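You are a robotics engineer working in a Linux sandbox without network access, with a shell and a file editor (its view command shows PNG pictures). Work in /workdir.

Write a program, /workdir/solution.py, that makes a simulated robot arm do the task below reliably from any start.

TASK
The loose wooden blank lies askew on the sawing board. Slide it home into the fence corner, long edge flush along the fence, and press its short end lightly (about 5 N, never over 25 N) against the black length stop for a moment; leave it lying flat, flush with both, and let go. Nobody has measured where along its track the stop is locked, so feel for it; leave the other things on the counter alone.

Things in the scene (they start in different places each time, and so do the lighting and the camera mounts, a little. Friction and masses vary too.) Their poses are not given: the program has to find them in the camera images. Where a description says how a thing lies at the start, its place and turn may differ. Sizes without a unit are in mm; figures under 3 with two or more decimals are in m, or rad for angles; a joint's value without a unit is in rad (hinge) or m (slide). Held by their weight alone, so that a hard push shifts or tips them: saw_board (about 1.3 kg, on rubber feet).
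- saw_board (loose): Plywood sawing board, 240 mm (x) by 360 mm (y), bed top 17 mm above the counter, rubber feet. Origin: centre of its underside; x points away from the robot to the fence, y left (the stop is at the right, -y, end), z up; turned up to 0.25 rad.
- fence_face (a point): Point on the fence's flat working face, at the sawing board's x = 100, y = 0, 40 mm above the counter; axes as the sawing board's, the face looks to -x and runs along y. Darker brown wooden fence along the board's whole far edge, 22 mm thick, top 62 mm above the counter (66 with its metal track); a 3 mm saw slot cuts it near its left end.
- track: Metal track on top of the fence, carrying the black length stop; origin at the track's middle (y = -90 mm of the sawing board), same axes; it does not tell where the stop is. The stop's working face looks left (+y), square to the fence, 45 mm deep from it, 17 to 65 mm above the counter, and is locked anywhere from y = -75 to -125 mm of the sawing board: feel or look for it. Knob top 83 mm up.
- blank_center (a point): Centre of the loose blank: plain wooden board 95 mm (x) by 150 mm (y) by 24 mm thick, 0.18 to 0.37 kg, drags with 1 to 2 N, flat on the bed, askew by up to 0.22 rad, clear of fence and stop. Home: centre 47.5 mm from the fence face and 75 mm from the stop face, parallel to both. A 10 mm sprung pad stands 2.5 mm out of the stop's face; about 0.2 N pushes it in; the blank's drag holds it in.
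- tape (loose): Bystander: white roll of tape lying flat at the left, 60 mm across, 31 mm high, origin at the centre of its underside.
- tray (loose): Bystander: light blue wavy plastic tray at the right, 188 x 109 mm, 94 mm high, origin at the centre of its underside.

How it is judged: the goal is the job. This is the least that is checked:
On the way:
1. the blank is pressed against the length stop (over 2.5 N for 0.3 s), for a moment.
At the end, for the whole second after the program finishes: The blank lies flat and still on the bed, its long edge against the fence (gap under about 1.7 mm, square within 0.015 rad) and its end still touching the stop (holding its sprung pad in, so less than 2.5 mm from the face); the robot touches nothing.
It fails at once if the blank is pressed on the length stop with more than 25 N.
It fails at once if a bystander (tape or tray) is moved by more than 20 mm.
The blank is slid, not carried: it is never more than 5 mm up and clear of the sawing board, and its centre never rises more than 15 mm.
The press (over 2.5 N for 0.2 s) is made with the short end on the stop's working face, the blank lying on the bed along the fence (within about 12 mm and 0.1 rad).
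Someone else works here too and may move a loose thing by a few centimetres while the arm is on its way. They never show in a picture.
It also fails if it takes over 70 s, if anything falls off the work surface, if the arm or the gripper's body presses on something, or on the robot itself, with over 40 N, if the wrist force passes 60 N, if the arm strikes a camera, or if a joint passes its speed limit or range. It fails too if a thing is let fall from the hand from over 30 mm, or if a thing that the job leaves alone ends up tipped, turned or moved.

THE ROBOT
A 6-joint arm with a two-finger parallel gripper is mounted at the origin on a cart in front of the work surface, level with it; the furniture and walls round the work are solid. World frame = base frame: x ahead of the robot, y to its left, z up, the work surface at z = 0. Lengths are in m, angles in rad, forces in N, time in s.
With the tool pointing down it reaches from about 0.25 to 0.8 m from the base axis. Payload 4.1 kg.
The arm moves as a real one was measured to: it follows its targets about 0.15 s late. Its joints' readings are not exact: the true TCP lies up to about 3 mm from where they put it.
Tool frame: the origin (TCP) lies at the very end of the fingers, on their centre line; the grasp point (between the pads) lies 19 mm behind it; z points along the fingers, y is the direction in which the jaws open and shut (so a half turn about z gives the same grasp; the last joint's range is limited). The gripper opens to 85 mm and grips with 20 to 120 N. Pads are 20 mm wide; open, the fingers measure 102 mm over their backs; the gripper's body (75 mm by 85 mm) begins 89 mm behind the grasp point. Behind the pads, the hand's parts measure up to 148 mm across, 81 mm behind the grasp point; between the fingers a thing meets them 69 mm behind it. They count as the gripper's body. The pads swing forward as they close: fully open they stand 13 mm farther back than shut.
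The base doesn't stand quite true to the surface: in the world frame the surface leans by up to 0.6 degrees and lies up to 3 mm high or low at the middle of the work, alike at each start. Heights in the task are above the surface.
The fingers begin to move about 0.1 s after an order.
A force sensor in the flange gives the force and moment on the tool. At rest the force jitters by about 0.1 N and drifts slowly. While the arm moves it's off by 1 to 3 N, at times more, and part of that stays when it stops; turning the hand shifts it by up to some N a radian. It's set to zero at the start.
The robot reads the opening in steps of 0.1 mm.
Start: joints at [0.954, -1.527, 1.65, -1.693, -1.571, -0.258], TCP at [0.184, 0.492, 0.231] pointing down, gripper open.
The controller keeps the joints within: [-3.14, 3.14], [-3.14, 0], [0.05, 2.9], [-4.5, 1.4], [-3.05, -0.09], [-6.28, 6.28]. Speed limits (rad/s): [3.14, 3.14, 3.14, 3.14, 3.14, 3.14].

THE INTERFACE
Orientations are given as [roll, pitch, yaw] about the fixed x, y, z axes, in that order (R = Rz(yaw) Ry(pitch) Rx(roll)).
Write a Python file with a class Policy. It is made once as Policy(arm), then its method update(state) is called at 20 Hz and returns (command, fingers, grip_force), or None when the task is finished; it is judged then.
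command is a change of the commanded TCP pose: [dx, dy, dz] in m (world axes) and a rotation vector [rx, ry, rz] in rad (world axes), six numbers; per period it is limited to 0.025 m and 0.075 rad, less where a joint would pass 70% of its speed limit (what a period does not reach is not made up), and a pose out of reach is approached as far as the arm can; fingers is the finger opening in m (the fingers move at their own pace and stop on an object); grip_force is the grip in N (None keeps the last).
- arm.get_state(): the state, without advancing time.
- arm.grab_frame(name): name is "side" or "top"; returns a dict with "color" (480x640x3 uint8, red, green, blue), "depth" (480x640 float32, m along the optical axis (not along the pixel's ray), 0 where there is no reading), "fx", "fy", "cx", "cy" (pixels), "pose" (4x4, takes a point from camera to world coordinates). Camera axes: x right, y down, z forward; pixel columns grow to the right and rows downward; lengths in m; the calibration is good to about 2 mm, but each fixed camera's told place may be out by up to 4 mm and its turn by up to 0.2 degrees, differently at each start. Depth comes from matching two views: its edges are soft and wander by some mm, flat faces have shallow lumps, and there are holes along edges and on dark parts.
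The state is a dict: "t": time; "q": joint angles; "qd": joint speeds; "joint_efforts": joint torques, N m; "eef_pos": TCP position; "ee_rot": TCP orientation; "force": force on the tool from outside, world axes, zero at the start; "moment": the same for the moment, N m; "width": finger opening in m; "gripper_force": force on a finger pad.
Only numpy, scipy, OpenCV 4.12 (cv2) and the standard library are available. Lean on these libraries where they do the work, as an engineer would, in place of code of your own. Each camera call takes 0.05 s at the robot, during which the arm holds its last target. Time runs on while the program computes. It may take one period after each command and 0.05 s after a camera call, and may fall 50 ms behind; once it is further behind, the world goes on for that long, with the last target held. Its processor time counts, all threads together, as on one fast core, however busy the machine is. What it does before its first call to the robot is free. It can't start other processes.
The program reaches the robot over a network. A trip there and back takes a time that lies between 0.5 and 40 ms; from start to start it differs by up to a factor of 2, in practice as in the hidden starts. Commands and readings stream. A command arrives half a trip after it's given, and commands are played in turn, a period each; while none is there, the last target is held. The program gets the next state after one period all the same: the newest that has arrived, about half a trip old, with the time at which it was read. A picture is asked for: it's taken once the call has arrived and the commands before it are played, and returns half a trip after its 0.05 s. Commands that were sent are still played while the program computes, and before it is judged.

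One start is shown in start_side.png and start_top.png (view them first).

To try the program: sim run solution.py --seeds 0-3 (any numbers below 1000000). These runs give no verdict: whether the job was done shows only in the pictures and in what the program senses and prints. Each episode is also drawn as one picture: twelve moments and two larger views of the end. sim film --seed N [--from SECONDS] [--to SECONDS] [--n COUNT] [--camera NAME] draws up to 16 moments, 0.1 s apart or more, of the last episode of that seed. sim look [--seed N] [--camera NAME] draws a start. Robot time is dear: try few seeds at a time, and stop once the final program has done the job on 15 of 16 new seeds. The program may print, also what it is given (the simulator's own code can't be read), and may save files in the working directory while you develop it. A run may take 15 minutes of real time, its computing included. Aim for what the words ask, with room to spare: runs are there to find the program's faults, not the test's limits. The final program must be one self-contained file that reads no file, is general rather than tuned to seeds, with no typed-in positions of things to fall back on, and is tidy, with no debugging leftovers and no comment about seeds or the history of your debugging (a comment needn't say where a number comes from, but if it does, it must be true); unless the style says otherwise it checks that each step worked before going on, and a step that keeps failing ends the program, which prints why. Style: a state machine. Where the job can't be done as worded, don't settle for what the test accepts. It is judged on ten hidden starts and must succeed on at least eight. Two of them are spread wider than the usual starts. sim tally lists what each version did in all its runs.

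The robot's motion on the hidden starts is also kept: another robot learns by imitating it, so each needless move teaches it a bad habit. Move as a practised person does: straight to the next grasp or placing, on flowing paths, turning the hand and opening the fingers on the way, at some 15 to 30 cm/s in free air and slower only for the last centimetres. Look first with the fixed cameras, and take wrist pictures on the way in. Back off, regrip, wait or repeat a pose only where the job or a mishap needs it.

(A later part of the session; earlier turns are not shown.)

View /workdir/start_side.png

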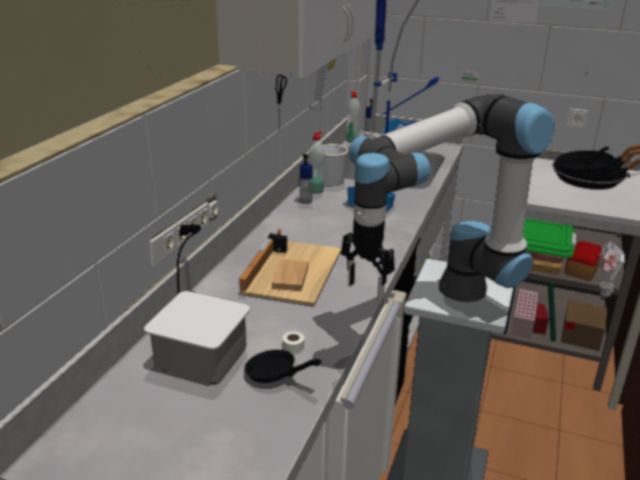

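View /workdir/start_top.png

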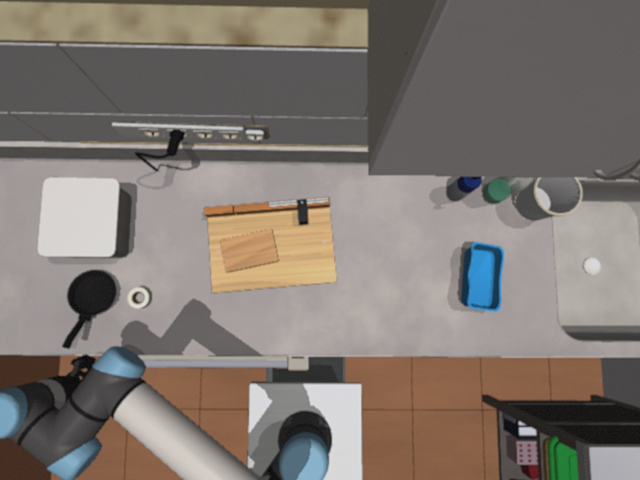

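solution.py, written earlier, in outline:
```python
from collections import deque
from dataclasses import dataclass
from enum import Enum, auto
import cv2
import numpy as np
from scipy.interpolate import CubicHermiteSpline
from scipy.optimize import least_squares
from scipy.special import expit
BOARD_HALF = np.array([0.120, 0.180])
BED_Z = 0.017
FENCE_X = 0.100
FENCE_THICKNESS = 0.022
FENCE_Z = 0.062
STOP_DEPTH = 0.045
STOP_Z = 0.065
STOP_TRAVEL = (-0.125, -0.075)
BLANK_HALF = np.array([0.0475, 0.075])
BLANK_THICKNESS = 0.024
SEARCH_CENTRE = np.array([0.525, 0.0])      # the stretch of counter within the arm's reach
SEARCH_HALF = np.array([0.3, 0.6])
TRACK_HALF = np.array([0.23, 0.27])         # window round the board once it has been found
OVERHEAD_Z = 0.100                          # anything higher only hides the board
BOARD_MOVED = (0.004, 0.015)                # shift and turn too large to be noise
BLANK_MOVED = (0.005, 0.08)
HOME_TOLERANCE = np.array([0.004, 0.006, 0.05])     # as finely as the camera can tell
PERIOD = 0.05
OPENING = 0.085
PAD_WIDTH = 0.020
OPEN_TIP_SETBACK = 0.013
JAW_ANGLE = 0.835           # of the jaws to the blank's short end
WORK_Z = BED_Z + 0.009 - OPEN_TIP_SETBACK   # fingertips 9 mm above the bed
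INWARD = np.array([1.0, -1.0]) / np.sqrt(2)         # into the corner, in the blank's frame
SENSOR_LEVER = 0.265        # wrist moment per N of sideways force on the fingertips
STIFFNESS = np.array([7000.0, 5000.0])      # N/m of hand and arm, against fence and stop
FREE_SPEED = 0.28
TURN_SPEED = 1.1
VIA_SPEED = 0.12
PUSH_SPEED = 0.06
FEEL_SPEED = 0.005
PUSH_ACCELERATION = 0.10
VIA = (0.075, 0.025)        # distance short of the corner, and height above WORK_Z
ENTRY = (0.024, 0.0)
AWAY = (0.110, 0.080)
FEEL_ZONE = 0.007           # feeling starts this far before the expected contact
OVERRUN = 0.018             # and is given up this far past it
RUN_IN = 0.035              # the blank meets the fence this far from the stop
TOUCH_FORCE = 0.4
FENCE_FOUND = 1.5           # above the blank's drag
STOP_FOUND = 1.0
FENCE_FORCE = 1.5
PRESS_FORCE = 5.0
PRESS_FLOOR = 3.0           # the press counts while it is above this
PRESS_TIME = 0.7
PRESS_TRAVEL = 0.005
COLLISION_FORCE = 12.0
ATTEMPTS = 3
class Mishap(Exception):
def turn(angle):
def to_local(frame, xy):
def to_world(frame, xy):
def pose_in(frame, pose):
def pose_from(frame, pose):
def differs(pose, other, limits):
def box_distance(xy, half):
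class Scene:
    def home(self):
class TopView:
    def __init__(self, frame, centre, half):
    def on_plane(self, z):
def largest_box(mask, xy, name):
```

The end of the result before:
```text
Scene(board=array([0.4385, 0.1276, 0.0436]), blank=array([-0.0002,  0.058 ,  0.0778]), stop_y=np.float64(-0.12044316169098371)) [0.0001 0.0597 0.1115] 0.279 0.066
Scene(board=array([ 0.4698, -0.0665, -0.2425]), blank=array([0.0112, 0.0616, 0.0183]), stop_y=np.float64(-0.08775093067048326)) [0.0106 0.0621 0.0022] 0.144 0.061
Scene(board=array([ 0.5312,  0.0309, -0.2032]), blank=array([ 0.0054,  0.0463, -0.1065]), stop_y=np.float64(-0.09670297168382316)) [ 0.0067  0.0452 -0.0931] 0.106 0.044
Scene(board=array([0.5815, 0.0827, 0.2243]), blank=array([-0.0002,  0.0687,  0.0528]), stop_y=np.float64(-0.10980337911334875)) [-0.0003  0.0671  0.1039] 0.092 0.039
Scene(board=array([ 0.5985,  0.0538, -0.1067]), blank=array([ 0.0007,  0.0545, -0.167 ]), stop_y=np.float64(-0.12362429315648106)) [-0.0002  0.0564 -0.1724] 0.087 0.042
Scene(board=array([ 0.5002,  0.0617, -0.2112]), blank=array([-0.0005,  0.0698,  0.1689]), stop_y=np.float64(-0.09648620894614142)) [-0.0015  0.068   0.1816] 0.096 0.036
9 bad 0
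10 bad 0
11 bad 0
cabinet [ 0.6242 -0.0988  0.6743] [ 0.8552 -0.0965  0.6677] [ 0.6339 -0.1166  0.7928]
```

```bash
cd /workdir; sim run dev/logged.py --seeds 0-2
```

```text
seed 0: ran (20.46 s, 0.22 s of it while the program computed)
  peaks (forces smoothed over 0.04 s; joint_speed as a share of its limit): {'wrist_N': 6.76, 'joint_speed': 0.39}
  printed:
    CHECK: the blank is seen +2.4 mm, +6.0 mm, -0.000 rad from home (failure 1 of 3)
    scene changed t=10.41 REACH [-0.0007  0.0002 -0.0003] [ 0.0435 -0.0691 -0.0575]
    PRESS: the press did not hold (1.4 N on the stop) (failure 2 of 3)
    scene changed t=14.90 REACH [ 0.002  -0.0026 -0.0003] [ 0.0011 -0.0006  0.0237]
    PRESS: the press did not hold (-0.4 N on the stop) (failure 3 of 3)
    Giving up: the blank is not known to be home.
    r_470_-66 board [ 0.47  -0.066 -0.242] blank [0.011 0.062 0.018] stop -0.088
    fence at 1.0 mm, stop at 2.1 mm | drag 1.06/2.00 | peak fence 6.1 | hold fence 1.6 stop -0.4 peak 4.9 | travel -1.00 mm
    CLOSE_IN 2.6 ENGAGE 3.3 TO_FENCE 3.8 ALONG_FENCE 6.2 PRESS 8.3 UNLOAD 9.0 WITHDRAW 9.3 REACH 10.4 CLOSE_IN 11.1 ENGAGE 11.7 TO_FENCE 12.2 PRESS 12.3 UNLOAD 13.5 WITHDRAW 13.8 REACH 14.9 CLOSE_IN 15.3 ENGAGE 16.0 TO_FENCE 16.4 PRESS 16.5 UNLOAD 17.7 WITHDRAW 18.0 DONE 19.1
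seed 1: ran (14.07 s, 0.42 s of it while the program computed)
  peaks (forces smoothed over 0.04 s; joint_speed as a share of its limit): {'wrist_N': 5.97, 'joint_speed': 0.5}
  printed:
    Done: the blank was pressed and is seen +0.9 mm, +0.2 mm, -0.049 rad from home.
    r_581_83 board [0.581 0.083 0.224] blank [-0.     0.069  0.053] stop -0.110
    fence at -2.5 mm, stop at -3.9 mm | drag 0.92/1.23 | peak fence 4.4 | hold fence 1.5 stop 5.0 peak 5.1 | travel 0.04 mm
    CLOSE_IN 2.6 ENGAGE 3.2 TO_FENCE 3.7 ALONG_FENCE 7.3 PRESS 10.4 UNLOAD 11.2 WITHDRAW 11.5 DONE 12.6
seed 2: ran (12.28 s, 0.33 s of it while the program computed)
  peaks (forces smoothed over 0.04 s; joint_speed as a share of its limit): {'wrist_N': 6.31, 'joint_speed': 0.34}
  printed:
    Done: the blank was pressed and is seen +1.9 mm, +4.4 mm, +0.020 rad from home.
    r_531_31 board [ 0.531  0.031 -0.203] blank [ 0.005  0.046 -0.106] stop -0.097
    fence at 1.3 mm, stop at 0.6 mm | drag 1.13/1.51 | peak fence 5.7 | hold fence 1.6 stop 5.1 peak 5.2 | travel 0.02 mm
    CLOSE_IN 2.7 ENGAGE 3.4 TO_FENCE 3.8 ALONG_FENCE 6.3 PRESS 8.6 UNLOAD 9.4 WITHDRAW 9.7 DONE 10.8
seed 0 drawn, picture: /workdir/pics/film_10_0.png
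seed 1 drawn, picture: /workdir/pics/film_10_1.png
seed 2 drawn, picture: /workdir/pics/film_10_2.png
3 run
```

```bash
cd /workdir; cat > dev/trace.py <<'E'
import sys,pickle,numpy as np
np.set_printoptions(precision=2,suppress=True,linewidth=200,floatmode='fixed')
L,fr=pickle.load(open('data/%s.pkl'%sys.argv[1],'rb')); a,b=float(sys.argv[2]),float(sys.argv[3]); st=int(sys.argv[4]) if len(sys.argv)>4 else 1
for i,(p,l) in enumerate(zip(L,L[1:])):
    if a<=l['t']<=b and i%st==0:
        v=np.linalg.norm(l['eef_pos']-p['eef_pos'])/max(l['t']-p['t'],1e-3)
        print('%.2f %-11s v %3.0f z %3.0f'%(l['t'],l['tag'],v*1e3,l['eef_pos'][2]*1e3),'gaps',l['gaps']*1e3,'push',l['push'],'Fz %.1f'%l['load'][2])
E
python3 dev/trace.py r_470_-66 0 5.6 2;python3 dev/trace.py r_470_-66 5.6 9.7; python3 dev/trace.py r_470_-66 11.2 13.8
cat > dev/fin.py <<'E'
import sys; sys.dont_write_bytecode=True; sys.path.insert(0,'.')
from solution import *
import pickle
rows=[]
for n in sys.argv[1:]:
    L,fr=pickle.load(open('data/%s.pkl'%n,'rb')); s=find_scene(fr[0][2])
    fs=[f for t,tag,f in fr if tag=='CHECK'][:3]; f=fs[0]
    r=track_scene(f,Scene(s.board,s.home,s.stop_y)); print(n,r.board-s.board,r.blank-s.home)
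    # rectified to the board frame at the blank's top, 0.5 mm/px
    X,Y=np.meshgrid(np.arange(0.14,-0.04,-.0005),np.arange(s.stop_y+.2,s.stop_y-.05,-.0005),indexing='ij')
    W=np.dstack([to_world(r.board,np.dstack([X,Y])),np.full(X.shape,0.041)]); P=(W-f['pose'][:3,3])@f['pose'][:3,:3]
    u=np.float32(P[...,0]/P[...,2]*f['fx']+f['cx']); v=np.float32(P[...,1]/P[...,2]*f['fy']+f['cy'])
    c=cv2.remap(np.uint8(np.mean([g['color'] for g in fs],0))[...,::-1],u,v,cv2.INTER_CUBIC)
    d=cv2.remap(f['depth'],u,v,cv2.INTER_NEAREST); z=f['pose'][2,3]+(W[...,2]-f['pose'][2,3])*d/P[...,2]
    h=cv2.applyColorMap(np.uint8(np.clip((z+.01)/.09*255,0,255)),cv2.COLORMAP_TURBO); h[d==0]=0
    c2=c.copy()
    for im in (c2,h): cv2.rectangle(im,(100,80),(400,270),(0,0,255),1)
    rows.append(np.hstack([c,c2,h]))
cv2.imwrite('pics/a.png',np.vstack(rows))
E
python3 dev/fin.py r_470_-66 r_581_83 r_531_31
```

View /workdir/pics/a.png

```text
0.28 REACH       v   0 z 231 gaps [0.00 0.00] push [-0.02 -0.01] Fz 0.1
0.38 REACH       v   6 z 231 gaps [0.00 0.00] push [0.10 0.09] Fz 0.5
0.47 REACH       v  32 z 230 gaps [0.00 0.00] push [0.17 0.15] Fz -0.5
0.57 REACH       v  65 z 228 gaps [0.00 0.00] push [0.19 0.21] Fz -0.7
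0.68 REACH       v 100 z 225 gaps [0.00 0.00] push [0.23 0.14] Fz 0.4
0.78 REACH       v 132 z 220 gaps [0.00 0.00] push [0.27 0.14] Fz 0.7
0.88 REACH       v 161 z 214 gaps [0.00 0.00] push [0.30 0.12] Fz -0.2
0.97 REACH       v 187 z 208 gaps [0.00 0.00] push [0.28 0.14] Fz -0.1
1.07 REACH       v 210 z 200 gaps [0.00 0.00] push [0.31 0.08] Fz 0.3
1.18 REACH       v 230 z 191 gaps [0.00 0.00] push [0.33 0.07] Fz 0.1
1.27 REACH       v 247 z 182 gaps [0.00 0.00] push [0.40 0.04] Fz 0.3
1.38 REACH       v 261 z 173 gaps [0.00 0.00] push [0.39 0.01] Fz -0.9
1.48 REACH       v 272 z 162 gaps [0.00 0.00] push [0.44 0.00] Fz 0.2
1.57 REACH       v 279 z 152 gaps [0.00 0.00] push [ 0.48 -0.06] Fz 0.1
1.68 REACH       v 284 z 141 gaps [0.00 0.00] push [ 0.52 -0.09] Fz 0.1
1.77 REACH       v 285 z 130 gaps [0.00 0.00] push [ 0.53 -0.17] Fz -0.2
1.88 REACH       v 283 z 119 gaps [0.00 0.00] push [ 0.54 -0.18] Fz 0.1
1.98 REACH       v 278 z 108 gaps [0.00 0.00] push [ 0.60 -0.25] Fz 0.1
2.08 REACH       v 271 z  98 gaps [0.00 0.00] push [ 0.65 -0.30] Fz -0.2
2.17 REACH       v 260 z  88 gaps [0.00 0.00] push [ 0.61 -0.31] Fz 0.0
2.27 REACH       v 246 z  78 gaps [0.00 0.00] push [ 0.71 -0.40] Fz 0.5
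2.38 REACH       v 229 z  68 gaps [0.00 0.00] push [ 0.66 -0.40] Fz 0.0
2.48 REACH       v 209 z  60 gaps [0.00 0.00] push [ 0.61 -0.47] Fz -0.3
2.58 REACH       v 186 z  52 gaps [0.00 0.00] push [ 0.65 -0.49] Fz 0.3
2.74 CLOSE_IN    v 140 z  41 gaps [0.00 0.00] push [ 0.38 -0.76] Fz -1.2
2.84 CLOSE_IN    v  90 z  38 gaps [0.00 0.00] push [ 0.86 -0.33] Fz 0.2
2.94 CLOSE_IN    v 108 z  33 gaps [0.00 0.00] push [ 0.78 -0.35] Fz 0.2
3.04 CLOSE_IN    v 108 z  27 gaps [0.00 0.00] push [ 0.72 -0.33] Fz 0.7
3.14 CLOSE_IN    v 100 z  22 gaps [0.00 0.00] push [ 0.71 -0.51] Fz 0.1
3.24 CLOSE_IN    v  88 z  18 gaps [0.00 0.00] push [ 0.74 -0.43] Fz 0.2
3.41 ENGAGE      v  66 z  14 gaps [0.00 0.00] push [-0.15 -0.18] Fz -0.2
3.51 ENGAGE      v  43 z  13 gaps [0.00 0.00] push [0.12 0.11] Fz -0.6
3.61 ENGAGE      v  54 z  13 gaps [0.00 0.00] push [0.04 0.05] Fz -1.2
3.71 ENGAGE      v  58 z  13 gaps [0.00 0.00] push [0.01 0.05] Fz -0.4
3.81 TO_FENCE    v  60 z  13 gaps [36.99 70.19] push [0.05 0.02] Fz -0.7
3.91 TO_FENCE    v  58 z  13 gaps [32.64 66.06] push [0.68 0.31] Fz -0.7
4.01 TO_FENCE    v  60 z  13 gaps [28.29 61.92] push [0.71 0.31] Fz -0.3
4.11 TO_FENCE    v  60 z  13 gaps [23.95 57.78] push [0.64 0.54] Fz -0.1
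4.21 TO_FENCE    v  61 z  13 gaps [19.60 53.65] push [0.62 0.66] Fz -0.1
4.31 TO_FENCE    v  61 z  13 gaps [15.74 49.98] push [0.65 0.67] Fz -0.8
4.41 TO_FENCE    v  58 z  13 gaps [12.85 47.23] push [0.65 0.66] Fz -0.1
4.51 TO_FENCE    v  50 z  13 gaps [10.77 45.24] push [0.63 0.57] Fz -0.1
4.61 TO_FENCE    v  38 z  13 gaps [ 9.26 43.81] push [0.68 0.64] Fz 0.2
4.71 TO_FENCE    v  29 z  13 gaps [ 8.17 42.77] push [0.69 0.66] Fz 0.4
4.81 TO_FENCE    v  21 z  13 gaps [ 7.38 42.02] push [0.70 0.67] Fz 0.0
4.91 TO_FENCE    v  15 z  13 gaps [ 6.81 41.48] push [0.72 0.70] Fz -0.0
5.01 TO_FENCE    v  11 z  13 gaps [ 6.31 41.01] push [0.75 0.72] Fz -0.0
5.11 TO_FENCE    v   8 z  13 gaps [ 5.81 40.53] push [0.77 0.75] Fz 0.3
5.21 TO_FENCE    v   7 z  13 gaps [ 5.31 40.06] push [1.35 1.05] Fz 0.3
5.31 TO_FENCE    v   7 z  13 gaps [ 4.81 39.58] push [1.39 0.98] Fz 0.1
5.41 TO_FENCE    v   7 z  13 gaps [ 4.31 39.10] push [1.36 0.97] Fz 0.4
5.51 TO_FENCE    v   7 z  13 gaps [ 3.81 38.63] push [1.34 1.01] Fz 0.6
5.61 TO_FENCE    v   7 z  13 gaps [ 3.31 38.15] push [1.35 0.97] Fz 0.6
5.66 TO_FENCE    v   7 z  13 gaps [ 3.06 37.91] push [1.33 0.98] Fz 0.4
5.71 TO_FENCE    v   7 z  13 gaps [ 2.81 37.68] push [1.31 0.98] Fz 0.5
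5.76 TO_FENCE    v   7 z  13 gaps [ 2.56 37.44] push [1.34 1.01] Fz 0.4
5.81 TO_FENCE    v   7 z  13 gaps [ 2.31 37.20] push [1.34 1.01] Fz 0.3
5.86 TO_FENCE    v   7 z  13 gaps [ 2.06 36.96] push [1.33 1.00] Fz 0.5
5.91 TO_FENCE    v   7 z  13 gaps [ 1.81 36.73] push [1.28 0.97] Fz 0.4
5.96 TO_FENCE    v   7 z  13 gaps [ 1.56 36.49] push [1.29 0.96] Fz 0.2
6.01 TO_FENCE    v   7 z  13 gaps [ 1.31 36.25] push [1.32 1.01] Fz 0.5
6.06 TO_FENCE    v   7 z  13 gaps [ 1.06 36.01] push [1.30 1.01] Fz 0.4
6.11 TO_FENCE    v   7 z  13 gaps [ 0.81 35.77] push [1.29 1.02] Fz 0.5
6.16 TO_FENCE    v   7 z  13 gaps [ 0.56 35.54] push [1.33 1.04] Fz 0.4
6.21 ALONG_FENCE v   6 z  13 gaps [ 0.96 34.80] push [2.80 1.75] Fz 1.0
6.26 ALONG_FENCE v   4 z  13 gaps [ 1.23 33.56] push [4.78 2.42] Fz 2.4
6.31 ALONG_FENCE v   4 z  13 gaps [ 1.39 31.82] push [6.06 2.94] Fz 3.2
6.36 ALONG_FENCE v   9 z  13 gaps [ 1.35 29.58] push [5.55 2.87] Fz 3.1
6.41 ALONG_FENCE v  17 z  13 gaps [ 1.40 26.96] push [4.37 2.46] Fz 2.5
6.46 ALONG_FENCE v  25 z  13 gaps [ 1.47 24.47] push [3.46 2.15] Fz 1.7
6.51 ALONG_FENCE v  34 z  13 gaps [ 1.54 22.13] push [2.89 1.99] Fz 1.5
6.56 ALONG_FENCE v  41 z  13 gaps [ 1.54 19.94] push [2.54 1.81] Fz 1.0
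6.61 ALONG_FENCE v  45 z  13 gaps [ 1.52 17.89] push [2.05 1.73] Fz 0.6
6.66 ALONG_FENCE v  47 z  13 gaps [ 1.51 16.01] push [1.56 1.33] Fz 0.4
6.71 ALONG_FENCE v  45 z  13 gaps [ 1.50 14.41] push [1.23 1.12] Fz 0.1
6.76 ALONG_FENCE v  44 z  13 gaps [ 1.49 13.05] push [1.13 1.13] Fz 0.1
6.81 ALONG_FENCE v  41 z  13 gaps [ 1.47 11.89] push [1.08 1.05] Fz -0.4
6.86 ALONG_FENCE v  37 z  13 gaps [ 1.45 10.91] push [1.05 1.05] Fz -0.0
6.91 ALONG_FENCE v  33 z  13 gaps [ 1.44 10.07] push [1.08 1.05] Fz 0.3
6.96 ALONG_FENCE v  29 z  13 gaps [1.44 9.36] push [1.19 1.16] Fz 0.0
7.01 ALONG_FENCE v  24 z  13 gaps [1.43 8.76] push [1.24 1.18] Fz 0.1
7.06 ALONG_FENCE v  21 z  13 gaps [1.42 8.24] push [1.28 1.25] Fz 0.1
7.11 ALONG_FENCE v  18 z  13 gaps [1.42 7.81] push [1.37 1.31] Fz 0.2
7.16 ALONG_FENCE v  15 z  13 gaps [1.42 7.43] push [1.37 1.31] Fz 0.7
7.21 ALONG_FENCE v  13 z  13 gaps [1.42 7.12] push [1.44 1.36] Fz 0.2
7.26 ALONG_FENCE v  11 z  13 gaps [1.41 6.85] push [1.39 1.37] Fz 0.0
7.31 ALONG_FENCE v   9 z  13 gaps [1.41 6.60] push [1.45 1.36] Fz -0.0
7.36 ALONG_FENCE v   8 z  13 gaps [1.41 6.35] push [1.47 1.37] Fz 0.1
7.41 ALONG_FENCE v   7 z  13 gaps [1.41 6.10] push [1.43 1.41] Fz 0.3
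7.46 ALONG_FENCE v   6 z  13 gaps [1.41 5.85] push [1.50 1.35] Fz 0.3
7.51 ALONG_FENCE v   6 z  13 gaps [1.41 5.60] push [1.48 1.45] Fz 0.0
7.56 ALONG_FENCE v   5 z  13 gaps [1.41 5.35] push [1.46 1.42] Fz 0.2
7.61 ALONG_FENCE v   5 z  13 gaps [1.41 5.10] push [1.47 1.45] Fz 0.1
7.66 ALONG_FENCE v   5 z  13 gaps [1.41 4.85] push [1.49 1.44] Fz 0.1
7.71 ALONG_FENCE v   5 z  13 gaps [1.41 4.60] push [1.48 1.47] Fz 0.2
7.76 ALONG_FENCE v   5 z  13 gaps [1.41 4.35] push [1.49 1.53] Fz 0.1
7.81 ALONG_FENCE v   5 z  13 gaps [1.41 4.10] push [1.49 1.53] Fz -0.0
7.86 ALONG_FENCE v   5 z  13 gaps [1.41 3.85] push [1.54 1.55] Fz 0.4
7.91 ALONG_FENCE v   5 z  13 gaps [1.41 3.60] push [1.48 1.54] Fz 0.3
7.96 ALONG_FENCE v   5 z  13 gaps [1.41 3.35] push [1.51 1.54] Fz 0.3
8.01 ALONG_FENCE v   5 z  13 gaps [1.41 3.10] push [1.50 1.57] Fz 0.5
8.06 ALONG_FENCE v   5 z  13 gaps [1.41 2.85] push [1.48 1.58] Fz 0.1
8.11 ALONG_FENCE v   5 z  13 gaps [1.41 2.60] push [1.49 1.60] Fz 0.3
8.16 ALONG_FENCE v   5 z  13 gaps [1.41 2.35] push [1.50 1.62] Fz 0.4
8.21 ALONG_FENCE v   5 z  13 gaps [1.41 2.10] push [1.51 1.59] Fz 0.7
8.26 PRESS       v   4 z  13 gaps [1.42 2.05] push [1.60 3.07] Fz 0.7
8.31 PRESS       v   2 z  13 gaps [1.42 2.05] push [1.60 4.29] Fz 0.7
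8.36 PRESS       v   2 z  13 gaps [1.42 2.06] push [1.55 5.44] Fz 0.8
8.41 PRESS       v   1 z  13 gaps [1.41 2.02] push [1.47 5.98] Fz 0.7
8.46 PRESS       v   1 z  13 gaps [1.41 2.03] push [1.41 6.49] Fz 0.7
8.51 PRESS       v   0 z  13 gaps [1.41 2.05] push [1.42 6.69] Fz 0.5
8.56 PRESS       v   0 z  13 gaps [1.40 2.09] push [1.39 6.83] Fz 0.9
8.61 PRESS       v   0 z  13 gaps [1.40 2.09] push [1.45 6.87] Fz 0.8
8.66 PRESS       v   0 z  13 gaps [1.40 2.10] push [1.42 6.83] Fz 0.5
8.71 PRESS       v   1 z  13 gaps [1.40 2.11] push [1.43 6.82] Fz 0.7
8.76 PRESS       v   0 z  13 gaps [1.40 2.12] push [1.46 6.71] Fz 0.8
8.81 PRESS       v   0 z  13 gaps [1.40 2.13] push [1.53 6.73] Fz 0.9
8.86 PRESS       v   0 z  13 gaps [1.40 2.13] push [1.54 6.72] Fz 0.6
8.91 PRESS       v   0 z  13 gaps [1.41 2.14] push [1.58 6.73] Fz 0.9
8.96 PRESS       v   1 z  13 gaps [1.41 2.15] push [1.54 6.73] Fz 0.9
9.01 UNLOAD      v   0 z  13 gaps [1.41 2.15] push [1.54 6.74] Fz 0.7
9.06 UNLOAD      v   0 z  13 gaps [1.41 2.15] push [1.57 6.74] Fz 0.7
9.11 UNLOAD      v   0 z  13 gaps [1.41 2.15] push [1.55 6.65] Fz 0.8
9.16 UNLOAD      v   1 z  13 gaps [1.41 2.15] push [1.38 6.15] Fz 0.7
9.21 UNLOAD      v   1 z  13 gaps [1.41 2.15] push [1.06 5.06] Fz 0.4
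9.26 UNLOAD      v   3 z  13 gaps [1.41 2.15] push [0.59 3.22] Fz 0.2
9.31 WITHDRAW    v   4 z  13 gaps [1.41 2.15] push [0.06 1.05] Fz -0.1
9.36 WITHDRAW    v   7 z  13 gaps [1.41 2.15] push [ 0.05 -0.15] Fz -0.1
9.41 WITHDRAW    v  14 z  13 gaps [1.41 2.15] push [-0.07 -0.07] Fz 0.1
9.46 WITHDRAW    v  24 z  13 gaps [1.41 2.15] push [-0.19 -0.13] Fz -0.3
9.51 WITHDRAW    v  42 z  14 gaps [1.41 2.15] push [-0.25 -0.17] Fz -1.0
9.56 WITHDRAW    v  65 z  16 gaps [1.41 2.15] push [-0.21 -0.19] Fz -0.8
9.61 WITHDRAW    v  91 z  18 gaps [1.41 2.15] push [-0.23 -0.20] Fz 0.0
9.66 WITHDRAW    v 115 z  22 gaps [1.41 2.15] push [-0.21 -0.18] Fz -0.4
11.23 CLOSE_IN    v 113 z  42 gaps [1.41 4.83] push [0.11 0.15] Fz 0.1
11.28 CLOSE_IN    v 112 z  38 gaps [1.41 4.83] push [0.09 0.18] Fz 0.2
11.33 CLOSE_IN    v 120 z  34 gaps [1.41 4.83] push [0.06 0.13] Fz -0.1
11.38 CLOSE_IN    v 122 z  30 gaps [1.41 4.83] push [-0.01  0.11] Fz -0.0
11.43 CLOSE_IN    v 119 z  27 gaps [1.41 4.83] push [-0.09  0.08] Fz -1.0
11.48 CLOSE_IN    v 112 z  24 gaps [1.41 4.83] push [-0.08  0.03] Fz -1.0
11.53 CLOSE_IN    v 104 z  21 gaps [1.41 4.83] push [-0.01  0.02] Fz 0.0
11.58 CLOSE_IN    v  96 z  19 gaps [1.41 4.83] push [-0.04  0.07] Fz -0.4
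11.63 CLOSE_IN    v  89 z  17 gaps [1.41 4.83] push [-0.04  0.03] Fz 0.8
11.68 CLOSE_IN    v  82 z  16 gaps [1.41 4.83] push [-0.07  0.06] Fz 0.5
11.73 ENGAGE      v  75 z  15 gaps [1.41 4.83] push [-0.06 -0.02] Fz -0.0
11.85 ENGAGE      v  63 z  13 gaps [1.41 4.83] push [-0.15 -0.16] Fz -0.0
11.90 ENGAGE      v  39 z  13 gaps [1.41 4.83] push [0.04 0.11] Fz -0.3
11.95 ENGAGE      v  42 z  13 gaps [1.41 4.83] push [0.09 0.12] Fz -0.5
12.00 ENGAGE      v  49 z  13 gaps [1.41 4.83] push [0.08 0.09] Fz -0.5
12.05 ENGAGE      v  54 z  13 gaps [1.41 4.83] push [0.09 0.06] Fz -0.7
12.10 ENGAGE      v  57 z  13 gaps [1.41 4.83] push [0.07 0.03] Fz -0.4
12.15 ENGAGE      v  58 z  13 gaps [1.41 4.83] push [0.06 0.03] Fz -0.3
12.20 TO_FENCE    v  59 z  13 gaps [-2.43  7.95] push [0.05 0.08] Fz 0.3
12.25 TO_FENCE    v  59 z  13 gaps [-2.68  7.95] push [0.11 0.05] Fz -0.1
12.30 PRESS       v  45 z  13 gaps [-2.07  7.74] push [7.13 4.94] Fz 2.8
12.35 PRESS       v  32 z  13 gaps [-1.89  7.51] push [4.57 3.85] Fz 1.0
12.40 PRESS       v  21 z  13 gaps [-1.93  7.36] push [4.02 3.72] Fz 0.2
12.45 PRESS       v  11 z  13 gaps [-2.01  7.31] push [4.49 4.15] Fz 0.4
12.50 PRESS       v   8 z  13 gaps [-1.84  7.17] push [4.19 3.94] Fz 0.1
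12.55 PRESS       v   6 z  13 gaps [-1.68  7.00] push [4.13 3.95] Fz 0.0
12.60 PRESS       v   4 z  13 gaps [-1.59  6.84] push [4.08 3.93] Fz -0.1
12.65 PRESS       v   4 z  13 gaps [-1.61  6.68] push [3.57 3.50] Fz -0.3
12.70 PRESS       v   4 z  13 gaps [-1.60  6.47] push [2.97 2.91] Fz -0.7
12.75 PRESS       v   4 z  13 gaps [-1.55  6.23] push [2.58 2.51] Fz -0.4
12.80 PRESS       v   4 z  13 gaps [-1.51  6.01] push [2.38 2.35] Fz -0.5
12.85 PRESS       v   4 z  13 gaps [-1.49  5.80] push [2.29 2.28] Fz -0.4
12.90 PRESS       v   4 z  13 gaps [-1.49  5.58] push [2.11 2.14] Fz -0.3
12.95 PRESS       v   5 z  13 gaps [-1.48  5.34] push [1.95 1.93] Fz -0.3
13.00 PRESS       v   5 z  13 gaps [-1.47  5.09] push [1.84 1.84] Fz -0.3
13.05 PRESS       v   4 z  13 gaps [-1.46  4.85] push [1.82 1.77] Fz -0.2
13.10 PRESS       v   5 z  13 gaps [-1.45  4.62] push [1.78 1.77] Fz -0.4
13.15 PRESS       v   5 z  13 gaps [-1.45  4.38] push [1.74 1.72] Fz -0.2
13.20 PRESS       v   5 z  13 gaps [-1.44  4.13] push [1.68 1.66] Fz 0.1
13.25 PRESS       v   5 z  13 gaps [-1.44  3.88] push [1.64 1.61] Fz -0.1
13.30 PRESS       v   5 z  13 gaps [-1.43  3.63] push [1.65 1.56] Fz -0.6
13.35 PRESS       v   5 z  13 gaps [-1.43  3.38] push [1.60 1.53] Fz 0.1
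13.40 PRESS       v   5 z  13 gaps [-1.43  3.13] push [1.62 1.48] Fz -0.1
13.45 PRESS       v   5 z  13 gaps [-1.42  2.95] push [1.65 2.17] Fz 0.2
13.50 UNLOAD      v   3 z  13 gaps [-1.42  2.95] push [1.63 3.35] Fz -0.1
13.55 UNLOAD      v   2 z  13 gaps [-1.42  2.95] push [1.57 4.56] Fz -0.0
13.60 UNLOAD      v   2 z  13 gaps [-1.42  2.95] push [1.48 5.37] Fz 0.0
13.65 UNLOAD      v   1 z  13 gaps [-1.42  2.95] push [1.19 5.54] Fz -0.2
13.70 UNLOAD      v   2 z  13 gaps [-1.42  2.95] push [0.74 4.84] Fz -0.5
13.75 UNLOAD      v   2 z  13 gaps [-1.42  2.95] push [0.19 3.52] Fz -0.7
13.80 WITHDRAW    v   4 z  13 gaps [-1.42  2.95] push [-0.17  1.54] Fz -0.7
r_470_-66 [-0.0006871   0.00020653 -0.00011669] [ 0.00389924  0.00603945 -0.01466986]
r_581_83 [-0.00053593  0.0005438   0.00234486] [-5.47585629e-04 -5.80189522e-05 -4.29894892e-02]
r_531_31 [-3.99450859e-04 -4.46579866e-05 -6.34031183e-04] [0.00199475 0.00504482 0.02039174]
```

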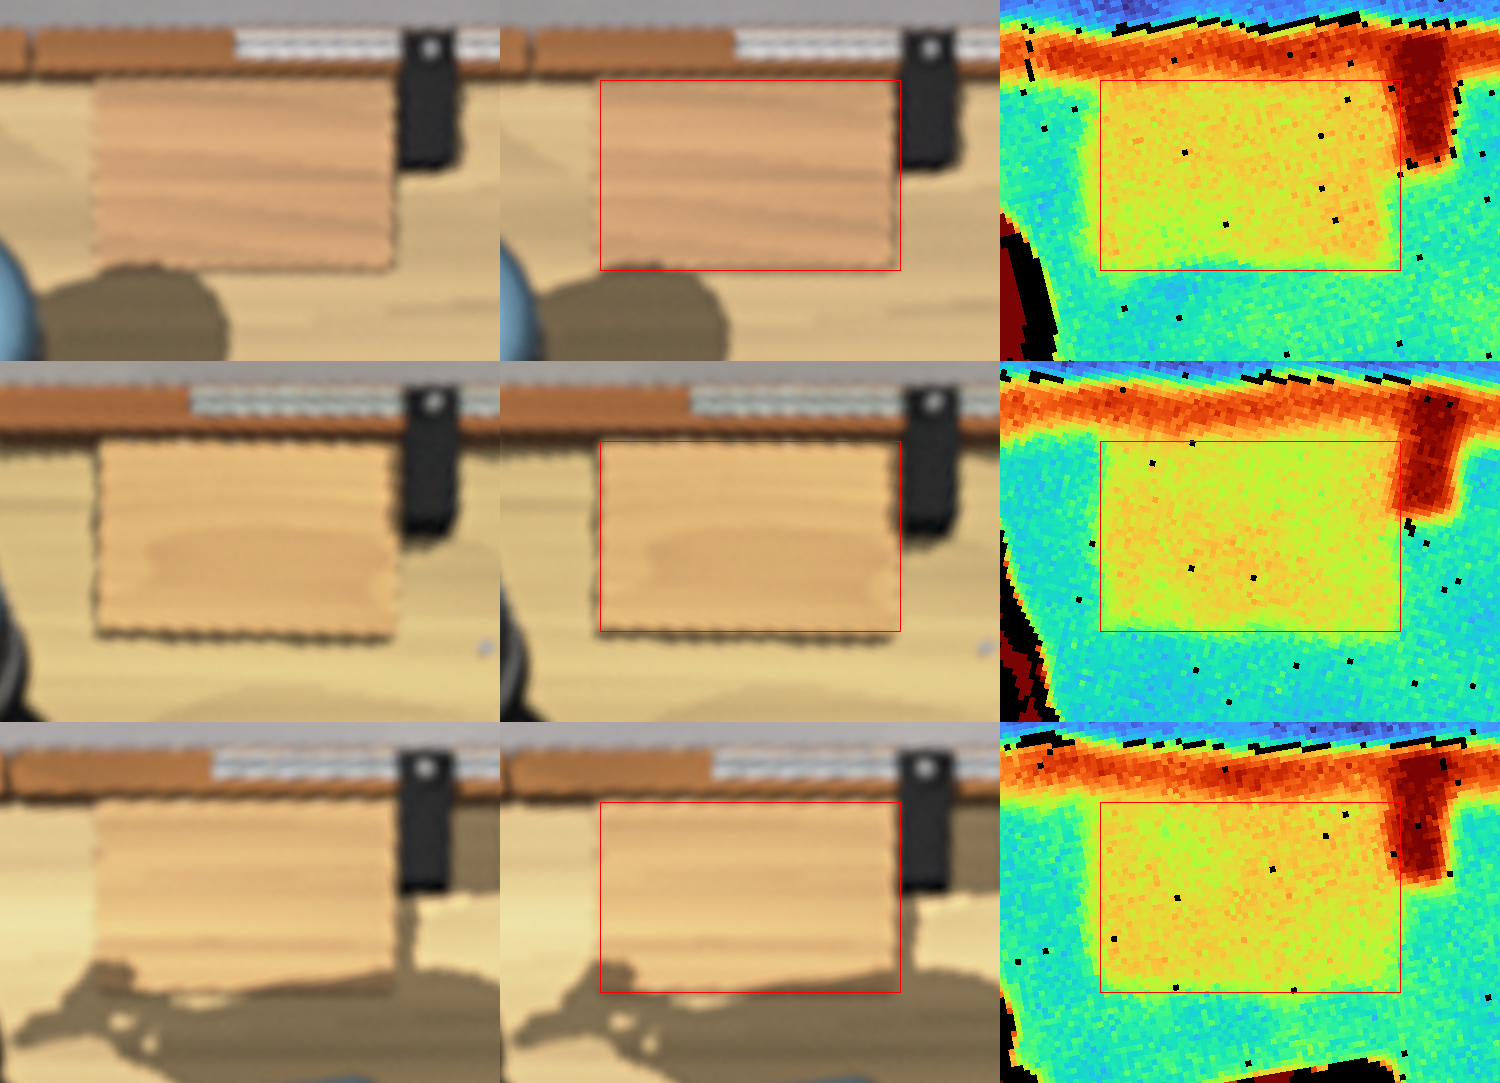

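```bash
cd /workdir; cat > dev/trace.py <<'E'
import sys,pickle,numpy as np
sys.dont_write_bytecode=True; sys.path.insert(0,'.')
import solution as S
np.set_printoptions(precision=2,suppress=True,linewidth=200,floatmode='fixed')
L,fr=pickle.load(open('data/%s.pkl'%sys.argv[1],'rb')); a,b=float(sys.argv[2]),float(sys.argv[3]); st=int(sys.argv[4]) if len(sys.argv)>4 else 1
k=[i for i,l in enumerate(L) if l['tag']=='ENGAGE'][0]; mz0=np.median([l['moment'][2] for l in L[k-6:k+1]])
r=S.straddle_offset()-S.BLANK_HALF
for i,(p,l) in enumerate(zip(L,L[1:])):
    if a<=l['t']<=b and i%st==0:
        v=np.linalg.norm(l['eef_pos']-p['eef_pos'])/max(l['t']-p['t'],1e-3)
        P=l['push']*[1,-1]; Mc=-(l['moment'][2]-mz0)+r[0]*P[1]-r[1]*P[0]
        print('%.2f %-11s v %3.0f z %3.0f'%(l['t'],l['tag'],v*1e3,l['eef_pos'][2]*1e3),'gaps',l['gaps']*1e3,'push',l['push'],'Fz %4.1f Mz %4.0f Mc %4.0f s %4.0f'%(l['load'][2],(l['moment'][2]-mz0)*1e3,Mc*1e3,(Mc-.0475*1.0)/max(P[0],.1)*1e3))
E
python3 dev/trace.py r_581_83 3.5 11.2 2; echo; python3 dev/trace.py r_470_-66 4.6 8.8 3; echo;  python3 dev/trace.py r_531_31 4.6 9 3
```

```text
3.57 ENGAGE      v  55 z  13 gaps [0.00 0.00] push [0.05 0.06] Fz -0.7 Mz   -3 Mc    8 s -392
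3.67 ENGAGE      v  58 z  13 gaps [0.00 0.00] push [0.03 0.05] Fz -0.3 Mz    1 Mc    3 s -443
3.77 TO_FENCE    v  59 z  13 gaps [49.00 98.74] push [0.02 0.04] Fz -0.6 Mz    1 Mc    2 s -452
3.87 TO_FENCE    v  59 z  13 gaps [45.35 93.98] push [0.03 0.07] Fz -0.4 Mz    4 Mc    2 s -458
3.97 TO_FENCE    v  59 z  13 gaps [41.69 89.23] push [-0.25  1.35] Fz -0.9 Mz   40 Mc   54 s   67
4.07 TO_FENCE    v  60 z  13 gaps [38.03 84.47] push [0.45 0.70] Fz  0.1 Mz   -8 Mc   71 s   51
4.17 TO_FENCE    v  60 z  13 gaps [34.37 79.71] push [0.47 0.69] Fz  0.0 Mz   -9 Mc   71 s   51
4.27 TO_FENCE    v  61 z  13 gaps [30.72 74.96] push [0.50 0.69] Fz  0.3 Mz   -5 Mc   68 s   41
4.37 TO_FENCE    v  61 z  13 gaps [27.06 70.20] push [0.45 0.66] Fz  0.9 Mz   -1 Mc   60 s   29
4.47 TO_FENCE    v  61 z  13 gaps [23.40 65.44] push [0.50 0.68] Fz  0.0 Mz   -7 Mc   70 s   44
4.57 TO_FENCE    v  60 z  13 gaps [19.75 60.69] push [0.49 0.68] Fz  0.3 Mz   -9 Mc   72 s   49
4.67 TO_FENCE    v  61 z  13 gaps [16.09 55.93] push [0.50 0.70] Fz -0.1 Mz   -8 Mc   73 s   50
4.77 TO_FENCE    v  60 z  13 gaps [13.10 52.05] push [0.49 0.72] Fz  0.4 Mz   -9 Mc   74 s   55
4.87 TO_FENCE    v  57 z  13 gaps [10.95 49.24] push [0.47 0.66] Fz  0.3 Mz    0 Mc   60 s   28
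4.97 TO_FENCE    v  46 z  13 gaps [ 9.39 47.21] push [0.47 0.63] Fz  0.3 Mz   -2 Mc   60 s   27
5.07 TO_FENCE    v  35 z  13 gaps [ 8.26 45.75] push [0.45 0.68] Fz  0.5 Mz    1 Mc   61 s   29
5.17 TO_FENCE    v  25 z  13 gaps [ 7.45 44.69] push [0.53 0.69] Fz  0.6 Mz    1 Mc   63 s   30
5.27 TO_FENCE    v  18 z  13 gaps [ 6.86 43.93] push [0.49 0.70] Fz  0.3 Mz   -3 Mc   67 s   40
5.37 TO_FENCE    v  13 z  13 gaps [ 6.36 43.28] push [0.51 0.73] Fz  0.8 Mz  -11 Mc   77 s   58
5.47 TO_FENCE    v  10 z  13 gaps [ 5.86 42.63] push [0.55 0.75] Fz  0.7 Mz    9 Mc   61 s   24
5.57 TO_FENCE    v   9 z  13 gaps [ 5.36 41.98] push [0.56 0.78] Fz  1.0 Mz  -13 Mc   84 s   66
5.67 TO_FENCE    v   9 z  13 gaps [ 4.86 41.33] push [0.52 0.75] Fz  0.6 Mz   -2 Mc   71 s   45
5.77 TO_FENCE    v   8 z  13 gaps [ 4.36 40.68] push [0.57 0.76] Fz  0.6 Mz   10 Mc   61 s   23
5.87 TO_FENCE    v   8 z  13 gaps [ 3.86 40.03] push [0.55 0.74] Fz  0.6 Mz   -5 Mc   74 s   48
5.97 TO_FENCE    v   8 z  13 gaps [ 3.36 39.37] push [0.58 0.76] Fz  0.6 Mz   -2 Mc   73 s   44
6.07 TO_FENCE    v   8 z  13 gaps [ 2.86 38.72] push [0.53 0.74] Fz  0.6 Mz  -13 Mc   81 s   62
6.17 TO_FENCE    v   8 z  13 gaps [ 2.36 38.07] push [0.57 0.74] Fz  0.4 Mz  -11 Mc   80 s   58
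6.27 TO_FENCE    v   8 z  13 gaps [ 1.86 37.42] push [0.54 0.79] Fz  0.6 Mz    2 Mc   70 s   41
6.37 TO_FENCE    v   8 z  13 gaps [ 1.36 36.77] push [0.55 0.76] Fz  0.2 Mz  -15 Mc   85 s   68
6.47 TO_FENCE    v   8 z  13 gaps [ 0.86 36.12] push [0.57 0.74] Fz  0.3 Mz   -5 Mc   75 s   47
6.57 TO_FENCE    v   8 z  13 gaps [ 0.36 35.47] push [0.56 0.74] Fz  0.5 Mz   -4 Mc   73 s   45
6.67 TO_FENCE    v   8 z  13 gaps [-0.14 34.82] push [0.55 0.78] Fz  1.1 Mz  -13 Mc   84 s   66
6.77 TO_FENCE    v   8 z  13 gaps [-0.64 34.17] push [0.56 0.76] Fz  0.8 Mz   -3 Mc   73 s   46
6.87 TO_FENCE    v   8 z  13 gaps [-1.14 33.52] push [0.56 0.76] Fz  0.4 Mz   -5 Mc   75 s   48
6.97 TO_FENCE    v   8 z  13 gaps [-1.64 32.87] push [0.54 0.77] Fz  1.0 Mz   -8 Mc   78 s   57
7.07 TO_FENCE    v   8 z  13 gaps [-2.14 32.22] push [0.60 0.76] Fz  0.5 Mz  -18 Mc   89 s   70
7.17 TO_FENCE    v   8 z  13 gaps [-2.64 31.57] push [1.46 0.97] Fz  0.7 Mz   19 Mc   89 s   29
7.27 ALONG_FENCE v   7 z  13 gaps [-2.45 30.42] push [3.41 1.52] Fz  1.8 Mz   77 Mc  120 s   21
7.37 ALONG_FENCE v   7 z  13 gaps [-2.19 27.27] push [4.31 2.11] Fz  2.3 Mz  142 Mc  121 s   17
7.47 ALONG_FENCE v  19 z  13 gaps [-2.40 22.58] push [1.53 1.31] Fz  0.6 Mz   77 Mc   58 s    7
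7.57 ALONG_FENCE v  35 z  13 gaps [-2.32 18.28] push [1.13 1.12] Fz -0.1 Mz   57 Mc   54 s    6
7.67 ALONG_FENCE v  43 z  13 gaps [-2.42 14.69] push [1.02 1.01] Fz -0.0 Mz   45 Mc   55 s    7
7.77 ALONG_FENCE v  41 z  13 gaps [-2.42 12.10] push [1.03 0.96] Fz  0.7 Mz   54 Mc   43 s   -4
7.87 ALONG_FENCE v  33 z  13 gaps [-2.45 10.22] push [1.06 0.94] Fz  0.1 Mz   58 Mc   38 s   -9
7.97 ALONG_FENCE v  25 z  13 gaps [-2.48  8.86] push [1.10 0.99] Fz  0.3 Mz   62 Mc   38 s   -9
8.07 ALONG_FENCE v  18 z  13 gaps [-2.50  7.88] push [1.15 1.06] Fz  0.2 Mz   60 Mc   47 s   -1
8.17 ALONG_FENCE v  13 z  13 gaps [-2.53  7.18] push [1.17 1.06] Fz  0.3 Mz   56 Mc   51 s    3
8.27 ALONG_FENCE v  10 z  13 gaps [-2.54  6.65] push [1.21 1.05] Fz -0.1 Mz   60 Mc   48 s    0
8.37 ALONG_FENCE v   7 z  13 gaps [-2.56  6.15] push [1.14 1.09] Fz  0.5 Mz   68 Mc   41 s   -6
8.47 ALONG_FENCE v   5 z  13 gaps [-2.57  5.65] push [1.28 1.09] Fz  0.2 Mz   57 Mc   55 s    6
8.57 ALONG_FENCE v   5 z  13 gaps [-2.59  5.15] push [1.23 1.14] Fz  0.2 Mz   60 Mc   55 s    6
8.67 ALONG_FENCE v   5 z  13 gaps [-2.60  4.65] push [1.34 1.14] Fz  0.3 Mz   69 Mc   48 s    0
8.77 ALONG_FENCE v   5 z  13 gaps [-2.61  4.15] push [1.26 1.13] Fz  0.4 Mz   54 Mc   61 s   10
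8.87 ALONG_FENCE v   5 z  13 gaps [-2.62  3.65] push [1.35 1.17] Fz  0.6 Mz   69 Mc   50 s    2
8.97 ALONG_FENCE v   5 z  13 gaps [-2.64  3.15] push [1.20 1.14] Fz  0.3 Mz   60 Mc   54 s    6
9.07 ALONG_FENCE v   5 z  13 gaps [-2.65  2.65] push [1.30 1.13] Fz  0.2 Mz   61 Mc   54 s    5
9.17 ALONG_FENCE v   5 z  13 gaps [-2.66  2.15] push [1.22 1.12] Fz  0.2 Mz   62 Mc   51 s    3
9.27 ALONG_FENCE v   5 z  13 gaps [-2.67  1.65] push [1.33 1.14] Fz  0.3 Mz   59 Mc   58 s    8
9.37 ALONG_FENCE v   5 z  13 gaps [-2.69  1.15] push [1.24 1.12] Fz  0.4 Mz   64 Mc   49 s    1
9.47 ALONG_FENCE v   5 z  13 gaps [-2.69  0.65] push [1.32 1.14] Fz  0.2 Mz   59 Mc   58 s    8
9.57 ALONG_FENCE v   5 z  13 gaps [-2.71  0.15] push [1.25 1.08] Fz  0.4 Mz   59 Mc   52 s    3
9.67 ALONG_FENCE v   5 z  13 gaps [-2.71 -0.35] push [1.38 1.15] Fz  0.3 Mz   55 Mc   65 s   12
9.77 ALONG_FENCE v   5 z  13 gaps [-2.72 -0.85] push [1.42 1.20] Fz  0.7 Mz   69 Mc   55 s    5
9.87 ALONG_FENCE v   5 z  13 gaps [-2.74 -1.35] push [1.31 1.12] Fz  0.2 Mz   71 Mc   44 s   -2
9.97 ALONG_FENCE v   5 z  13 gaps [-2.74 -1.85] push [1.38 1.19] Fz  0.0 Mz   70 Mc   53 s    4
10.07 ALONG_FENCE v   5 z  13 gaps [-2.75 -2.35] push [1.41 1.25] Fz  0.1 Mz   77 Mc   51 s    2
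10.17 ALONG_FENCE v   5 z  13 gaps [-2.75 -2.85] push [1.44 1.27] Fz  0.8 Mz   73 Mc   57 s    7
10.27 ALONG_FENCE v   5 z  13 gaps [-2.76 -3.35] push [1.43 1.30] Fz  0.2 Mz   78 Mc   54 s    4
10.37 ALONG_FENCE v   5 z  13 gaps [-2.76 -3.85] push [1.48 1.37] Fz  0.3 Mz   63 Mc   75 s   19
10.47 PRESS       v   2 z  13 gaps [-2.72 -3.90] push [1.88 3.95] Fz  0.8 Mz  159 Mc  179 s   70
10.57 PRESS       v   1 z  13 gaps [-2.69 -3.95] push [1.96 5.58] Fz  1.0 Mz  228 Mc  233 s   95
10.67 PRESS       v   0 z  13 gaps [-2.67 -3.95] push [1.80 6.08] Fz  1.3 Mz  230 Mc  264 s  120
10.77 PRESS       v   0 z  13 gaps [-2.66 -3.94] push [1.64 6.29] Fz  1.0 Mz  238 Mc  268 s  134
10.87 PRESS       v   1 z  13 gaps [-2.66 -3.94] push [1.57 6.27] Fz  0.8 Mz  238 Mc  265 s  138
10.97 PRESS       v   0 z  13 gaps [-2.66 -3.93] push [1.53 6.26] Fz  1.0 Mz  228 Mc  272 s  146
11.07 PRESS       v   0 z  13 gaps [-2.66 -3.93] push [1.50 6.25] Fz  1.0 Mz  237 Mc  263 s  143
11.17 UNLOAD      v   0 z  13 gaps [-2.66 -3.93] push [1.52 6.26] Fz  1.0 Mz  235 Mc  265 s  143

4.61 TO_FENCE    v  38 z  13 gaps [ 9.26 43.81] push [0.68 0.64] Fz  0.2 Mz  -10 Mc   75 s   40
4.76 TO_FENCE    v  24 z  13 gaps [ 7.74 42.37] push [0.67 0.71] Fz -0.1 Mz  -15 Mc   84 s   54
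4.91 TO_FENCE    v  15 z  13 gaps [ 6.81 41.48] push [0.72 0.70] Fz -0.0 Mz  -11 Mc   81 s   46
5.06 TO_FENCE    v   9 z  13 gaps [ 6.06 40.77] push [0.74 0.75] Fz -0.1 Mz  -14 Mc   87 s   54
5.21 TO_FENCE    v   7 z  13 gaps [ 5.31 40.06] push [1.35 1.05] Fz  0.3 Mz  -61 Mc  172 s   93
5.36 TO_FENCE    v   7 z  13 gaps [ 4.56 39.34] push [1.36 1.02] Fz  0.8 Mz  -60 Mc  169 s   89
5.51 TO_FENCE    v   7 z  13 gaps [ 3.81 38.63] push [1.34 1.01] Fz  0.6 Mz  -69 Mc  177 s   97
5.66 TO_FENCE    v   7 z  13 gaps [ 3.06 37.91] push [1.33 0.98] Fz  0.4 Mz  -65 Mc  170 s   92
5.81 TO_FENCE    v   7 z  13 gaps [ 2.31 37.20] push [1.34 1.01] Fz  0.3 Mz  -58 Mc  165 s   88
5.96 TO_FENCE    v   7 z  13 gaps [ 1.56 36.49] push [1.29 0.96] Fz  0.2 Mz  -60 Mc  163 s   90
6.11 TO_FENCE    v   7 z  13 gaps [ 0.81 35.77] push [1.29 1.02] Fz  0.5 Mz  -61 Mc  168 s   94
6.26 ALONG_FENCE v   4 z  13 gaps [ 1.23 33.56] push [4.78 2.42] Fz  2.4 Mz -209 Mc  507 s   96
6.41 ALONG_FENCE v  17 z  13 gaps [ 1.40 26.96] push [4.37 2.46] Fz  2.5 Mz -183 Mc  473 s   97
6.56 ALONG_FENCE v  41 z  13 gaps [ 1.54 19.94] push [2.54 1.81] Fz  1.0 Mz -120 Mc  316 s  106
6.71 ALONG_FENCE v  45 z  13 gaps [ 1.50 14.41] push [1.23 1.12] Fz  0.1 Mz  -58 Mc  172 s  101
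6.86 ALONG_FENCE v  37 z  13 gaps [ 1.45 10.91] push [1.05 1.05] Fz -0.0 Mz  -59 Mc  162 s  110
7.01 ALONG_FENCE v  24 z  13 gaps [1.43 8.76] push [1.24 1.18] Fz  0.1 Mz  -14 Mc  132 s   68
7.16 ALONG_FENCE v  15 z  13 gaps [1.42 7.43] push [1.37 1.31] Fz  0.7 Mz  -21 Mc  151 s   76
7.31 ALONG_FENCE v   9 z  13 gaps [1.41 6.60] push [1.45 1.36] Fz -0.0 Mz  -17 Mc  153 s   73
7.46 ALONG_FENCE v   6 z  13 gaps [1.41 5.85] push [1.50 1.35] Fz  0.3 Mz  -15 Mc  152 s   70
7.61 ALONG_FENCE v   5 z  13 gaps [1.41 5.10] push [1.47 1.45] Fz  0.1 Mz  -25 Mc  169 s   82
7.76 ALONG_FENCE v   5 z  13 gaps [1.41 4.35] push [1.49 1.53] Fz  0.1 Mz  -20 Mc  170 s   82
7.91 ALONG_FENCE v   5 z  13 gaps [1.41 3.60] push [1.48 1.54] Fz  0.3 Mz  -21 Mc  172 s   84
8.06 ALONG_FENCE v   5 z  13 gaps [1.41 2.85] push [1.48 1.58] Fz  0.1 Mz  -20 Mc  174 s   85
8.21 ALONG_FENCE v   5 z  13 gaps [1.41 2.10] push [1.51 1.59] Fz  0.7 Mz  -20 Mc  175 s   84
8.36 PRESS       v   2 z  13 gaps [1.42 2.06] push [1.55 5.44] Fz  0.8 Mz   82 Mc  359 s  201
8.51 PRESS       v   0 z  13 gaps [1.41 2.05] push [1.42 6.69] Fz  0.5 Mz  141 Mc  389 s  239
8.66 PRESS       v   0 z  13 gaps [1.40 2.10] push [1.42 6.83] Fz  0.5 Mz  124 Mc  416 s  259

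4.62 TO_FENCE    v  44 z  13 gaps [11.09 42.78] push [0.82 0.53] Fz  0.4 Mz  -22 Mc   82 s   42
4.77 TO_FENCE    v  30 z  13 gaps [ 8.87 41.22] push [0.90 0.55] Fz -0.1 Mz  -31 Mc   94 s   51
4.92 TO_FENCE    v  18 z  13 gaps [ 7.50 40.26] push [0.89 0.55] Fz -0.1 Mz  -27 Mc   90 s   48
5.07 TO_FENCE    v  11 z  13 gaps [ 6.65 39.67] push [0.99 0.60] Fz -0.2 Mz  -33 Mc  102 s   55
5.22 TO_FENCE    v   7 z  13 gaps [ 5.90 39.14] push [0.99 0.62] Fz -0.1 Mz  -20 Mc   91 s   44
5.37 TO_FENCE    v   6 z  13 gaps [ 5.15 38.61] push [0.96 0.61] Fz  0.0 Mz  -20 Mc   89 s   43
5.52 TO_FENCE    v   6 z  13 gaps [ 4.40 38.09] push [0.95 0.64] Fz  0.5 Mz  -18 Mc   89 s   44
5.67 TO_FENCE    v   5 z  13 gaps [ 3.65 37.56] push [1.64 1.11] Fz  0.3 Mz  -74 Mc  196 s   90
5.82 TO_FENCE    v   6 z  13 gaps [ 2.90 37.04] push [1.59 1.02] Fz  0.5 Mz  -70 Mc  185 s   86
5.97 TO_FENCE    v   6 z  13 gaps [ 2.15 36.51] push [1.56 1.05] Fz  0.6 Mz  -63 Mc  180 s   85
6.12 TO_FENCE    v   6 z  13 gaps [ 1.40 35.98] push [1.56 1.03] Fz  0.4 Mz  -68 Mc  182 s   86
6.27 ALONG_FENCE v   6 z  13 gaps [ 1.29 34.96] push [2.73 1.74] Fz  0.9 Mz -121 Mc  318 s   99
6.42 ALONG_FENCE v   8 z  13 gaps [ 1.65 29.93] push [5.29 2.78] Fz  2.4 Mz -225 Mc  562 s   97
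6.57 ALONG_FENCE v  33 z  13 gaps [ 1.85 22.43] push [2.96 2.10] Fz  0.9 Mz -140 Mc  368 s  108
6.72 ALONG_FENCE v  47 z  13 gaps [ 1.83 16.23] push [1.76 1.25] Fz -0.6 Mz  -87 Mc  223 s  100
6.87 ALONG_FENCE v  42 z  13 gaps [ 1.82 12.02] push [1.25 1.12] Fz  0.2 Mz  -64 Mc  178 s  104
7.02 ALONG_FENCE v  29 z  13 gaps [1.79 9.44] push [1.26 1.29] Fz  0.1 Mz  -34 Mc  160 s   90
7.17 ALONG_FENCE v  18 z  13 gaps [1.78 7.86] push [1.40 1.33] Fz -0.1 Mz  -24 Mc  157 s   78
7.32 ALONG_FENCE v  11 z  13 gaps [1.78 6.88] push [1.49 1.41] Fz -0.2 Mz  -25 Mc  166 s   79
7.47 ALONG_FENCE v   7 z  13 gaps [1.78 6.13] push [1.47 1.43] Fz -0.0 Mz  -25 Mc  167 s   81
7.62 ALONG_FENCE v   5 z  13 gaps [1.78 5.38] push [1.47 1.44] Fz -0.0 Mz  -24 Mc  167 s   81
7.77 ALONG_FENCE v   5 z  13 gaps [1.78 4.63] push [1.54 1.46] Fz -0.3 Mz  -21 Mc  166 s   77
7.92 ALONG_FENCE v   5 z  13 gaps [1.78 3.88] push [1.49 1.47] Fz -0.1 Mz  -31 Mc  177 s   87
8.07 ALONG_FENCE v   5 z  13 gaps [1.78 3.13] push [1.50 1.44] Fz  0.2 Mz  -27 Mc  170 s   82
8.22 ALONG_FENCE v   5 z  13 gaps [1.78 2.38] push [1.51 1.52] Fz  0.0 Mz  -26 Mc  175 s   84
8.37 ALONG_FENCE v   5 z  13 gaps [1.77 1.63] push [1.49 1.53] Fz  0.1 Mz  -28 Mc  178 s   88
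8.52 ALONG_FENCE v   5 z  13 gaps [1.77 0.88] push [1.49 1.60] Fz  0.0 Mz  -30 Mc  185 s   92
8.67 PRESS       v   2 z  13 gaps [1.77 0.54] push [1.48 3.92] Fz -0.1 Mz   29 Mc  297 s  169
8.82 PRESS       v   1 z  13 gaps [1.75 0.48] push [1.28 6.09] Fz -0.4 Mz  116 Mc  366 s  249
8.97 PRESS       v   0 z  13 gaps [1.73 0.52] push [1.32 6.69] Fz -0.6 Mz  140 Mc  387 s  257
```

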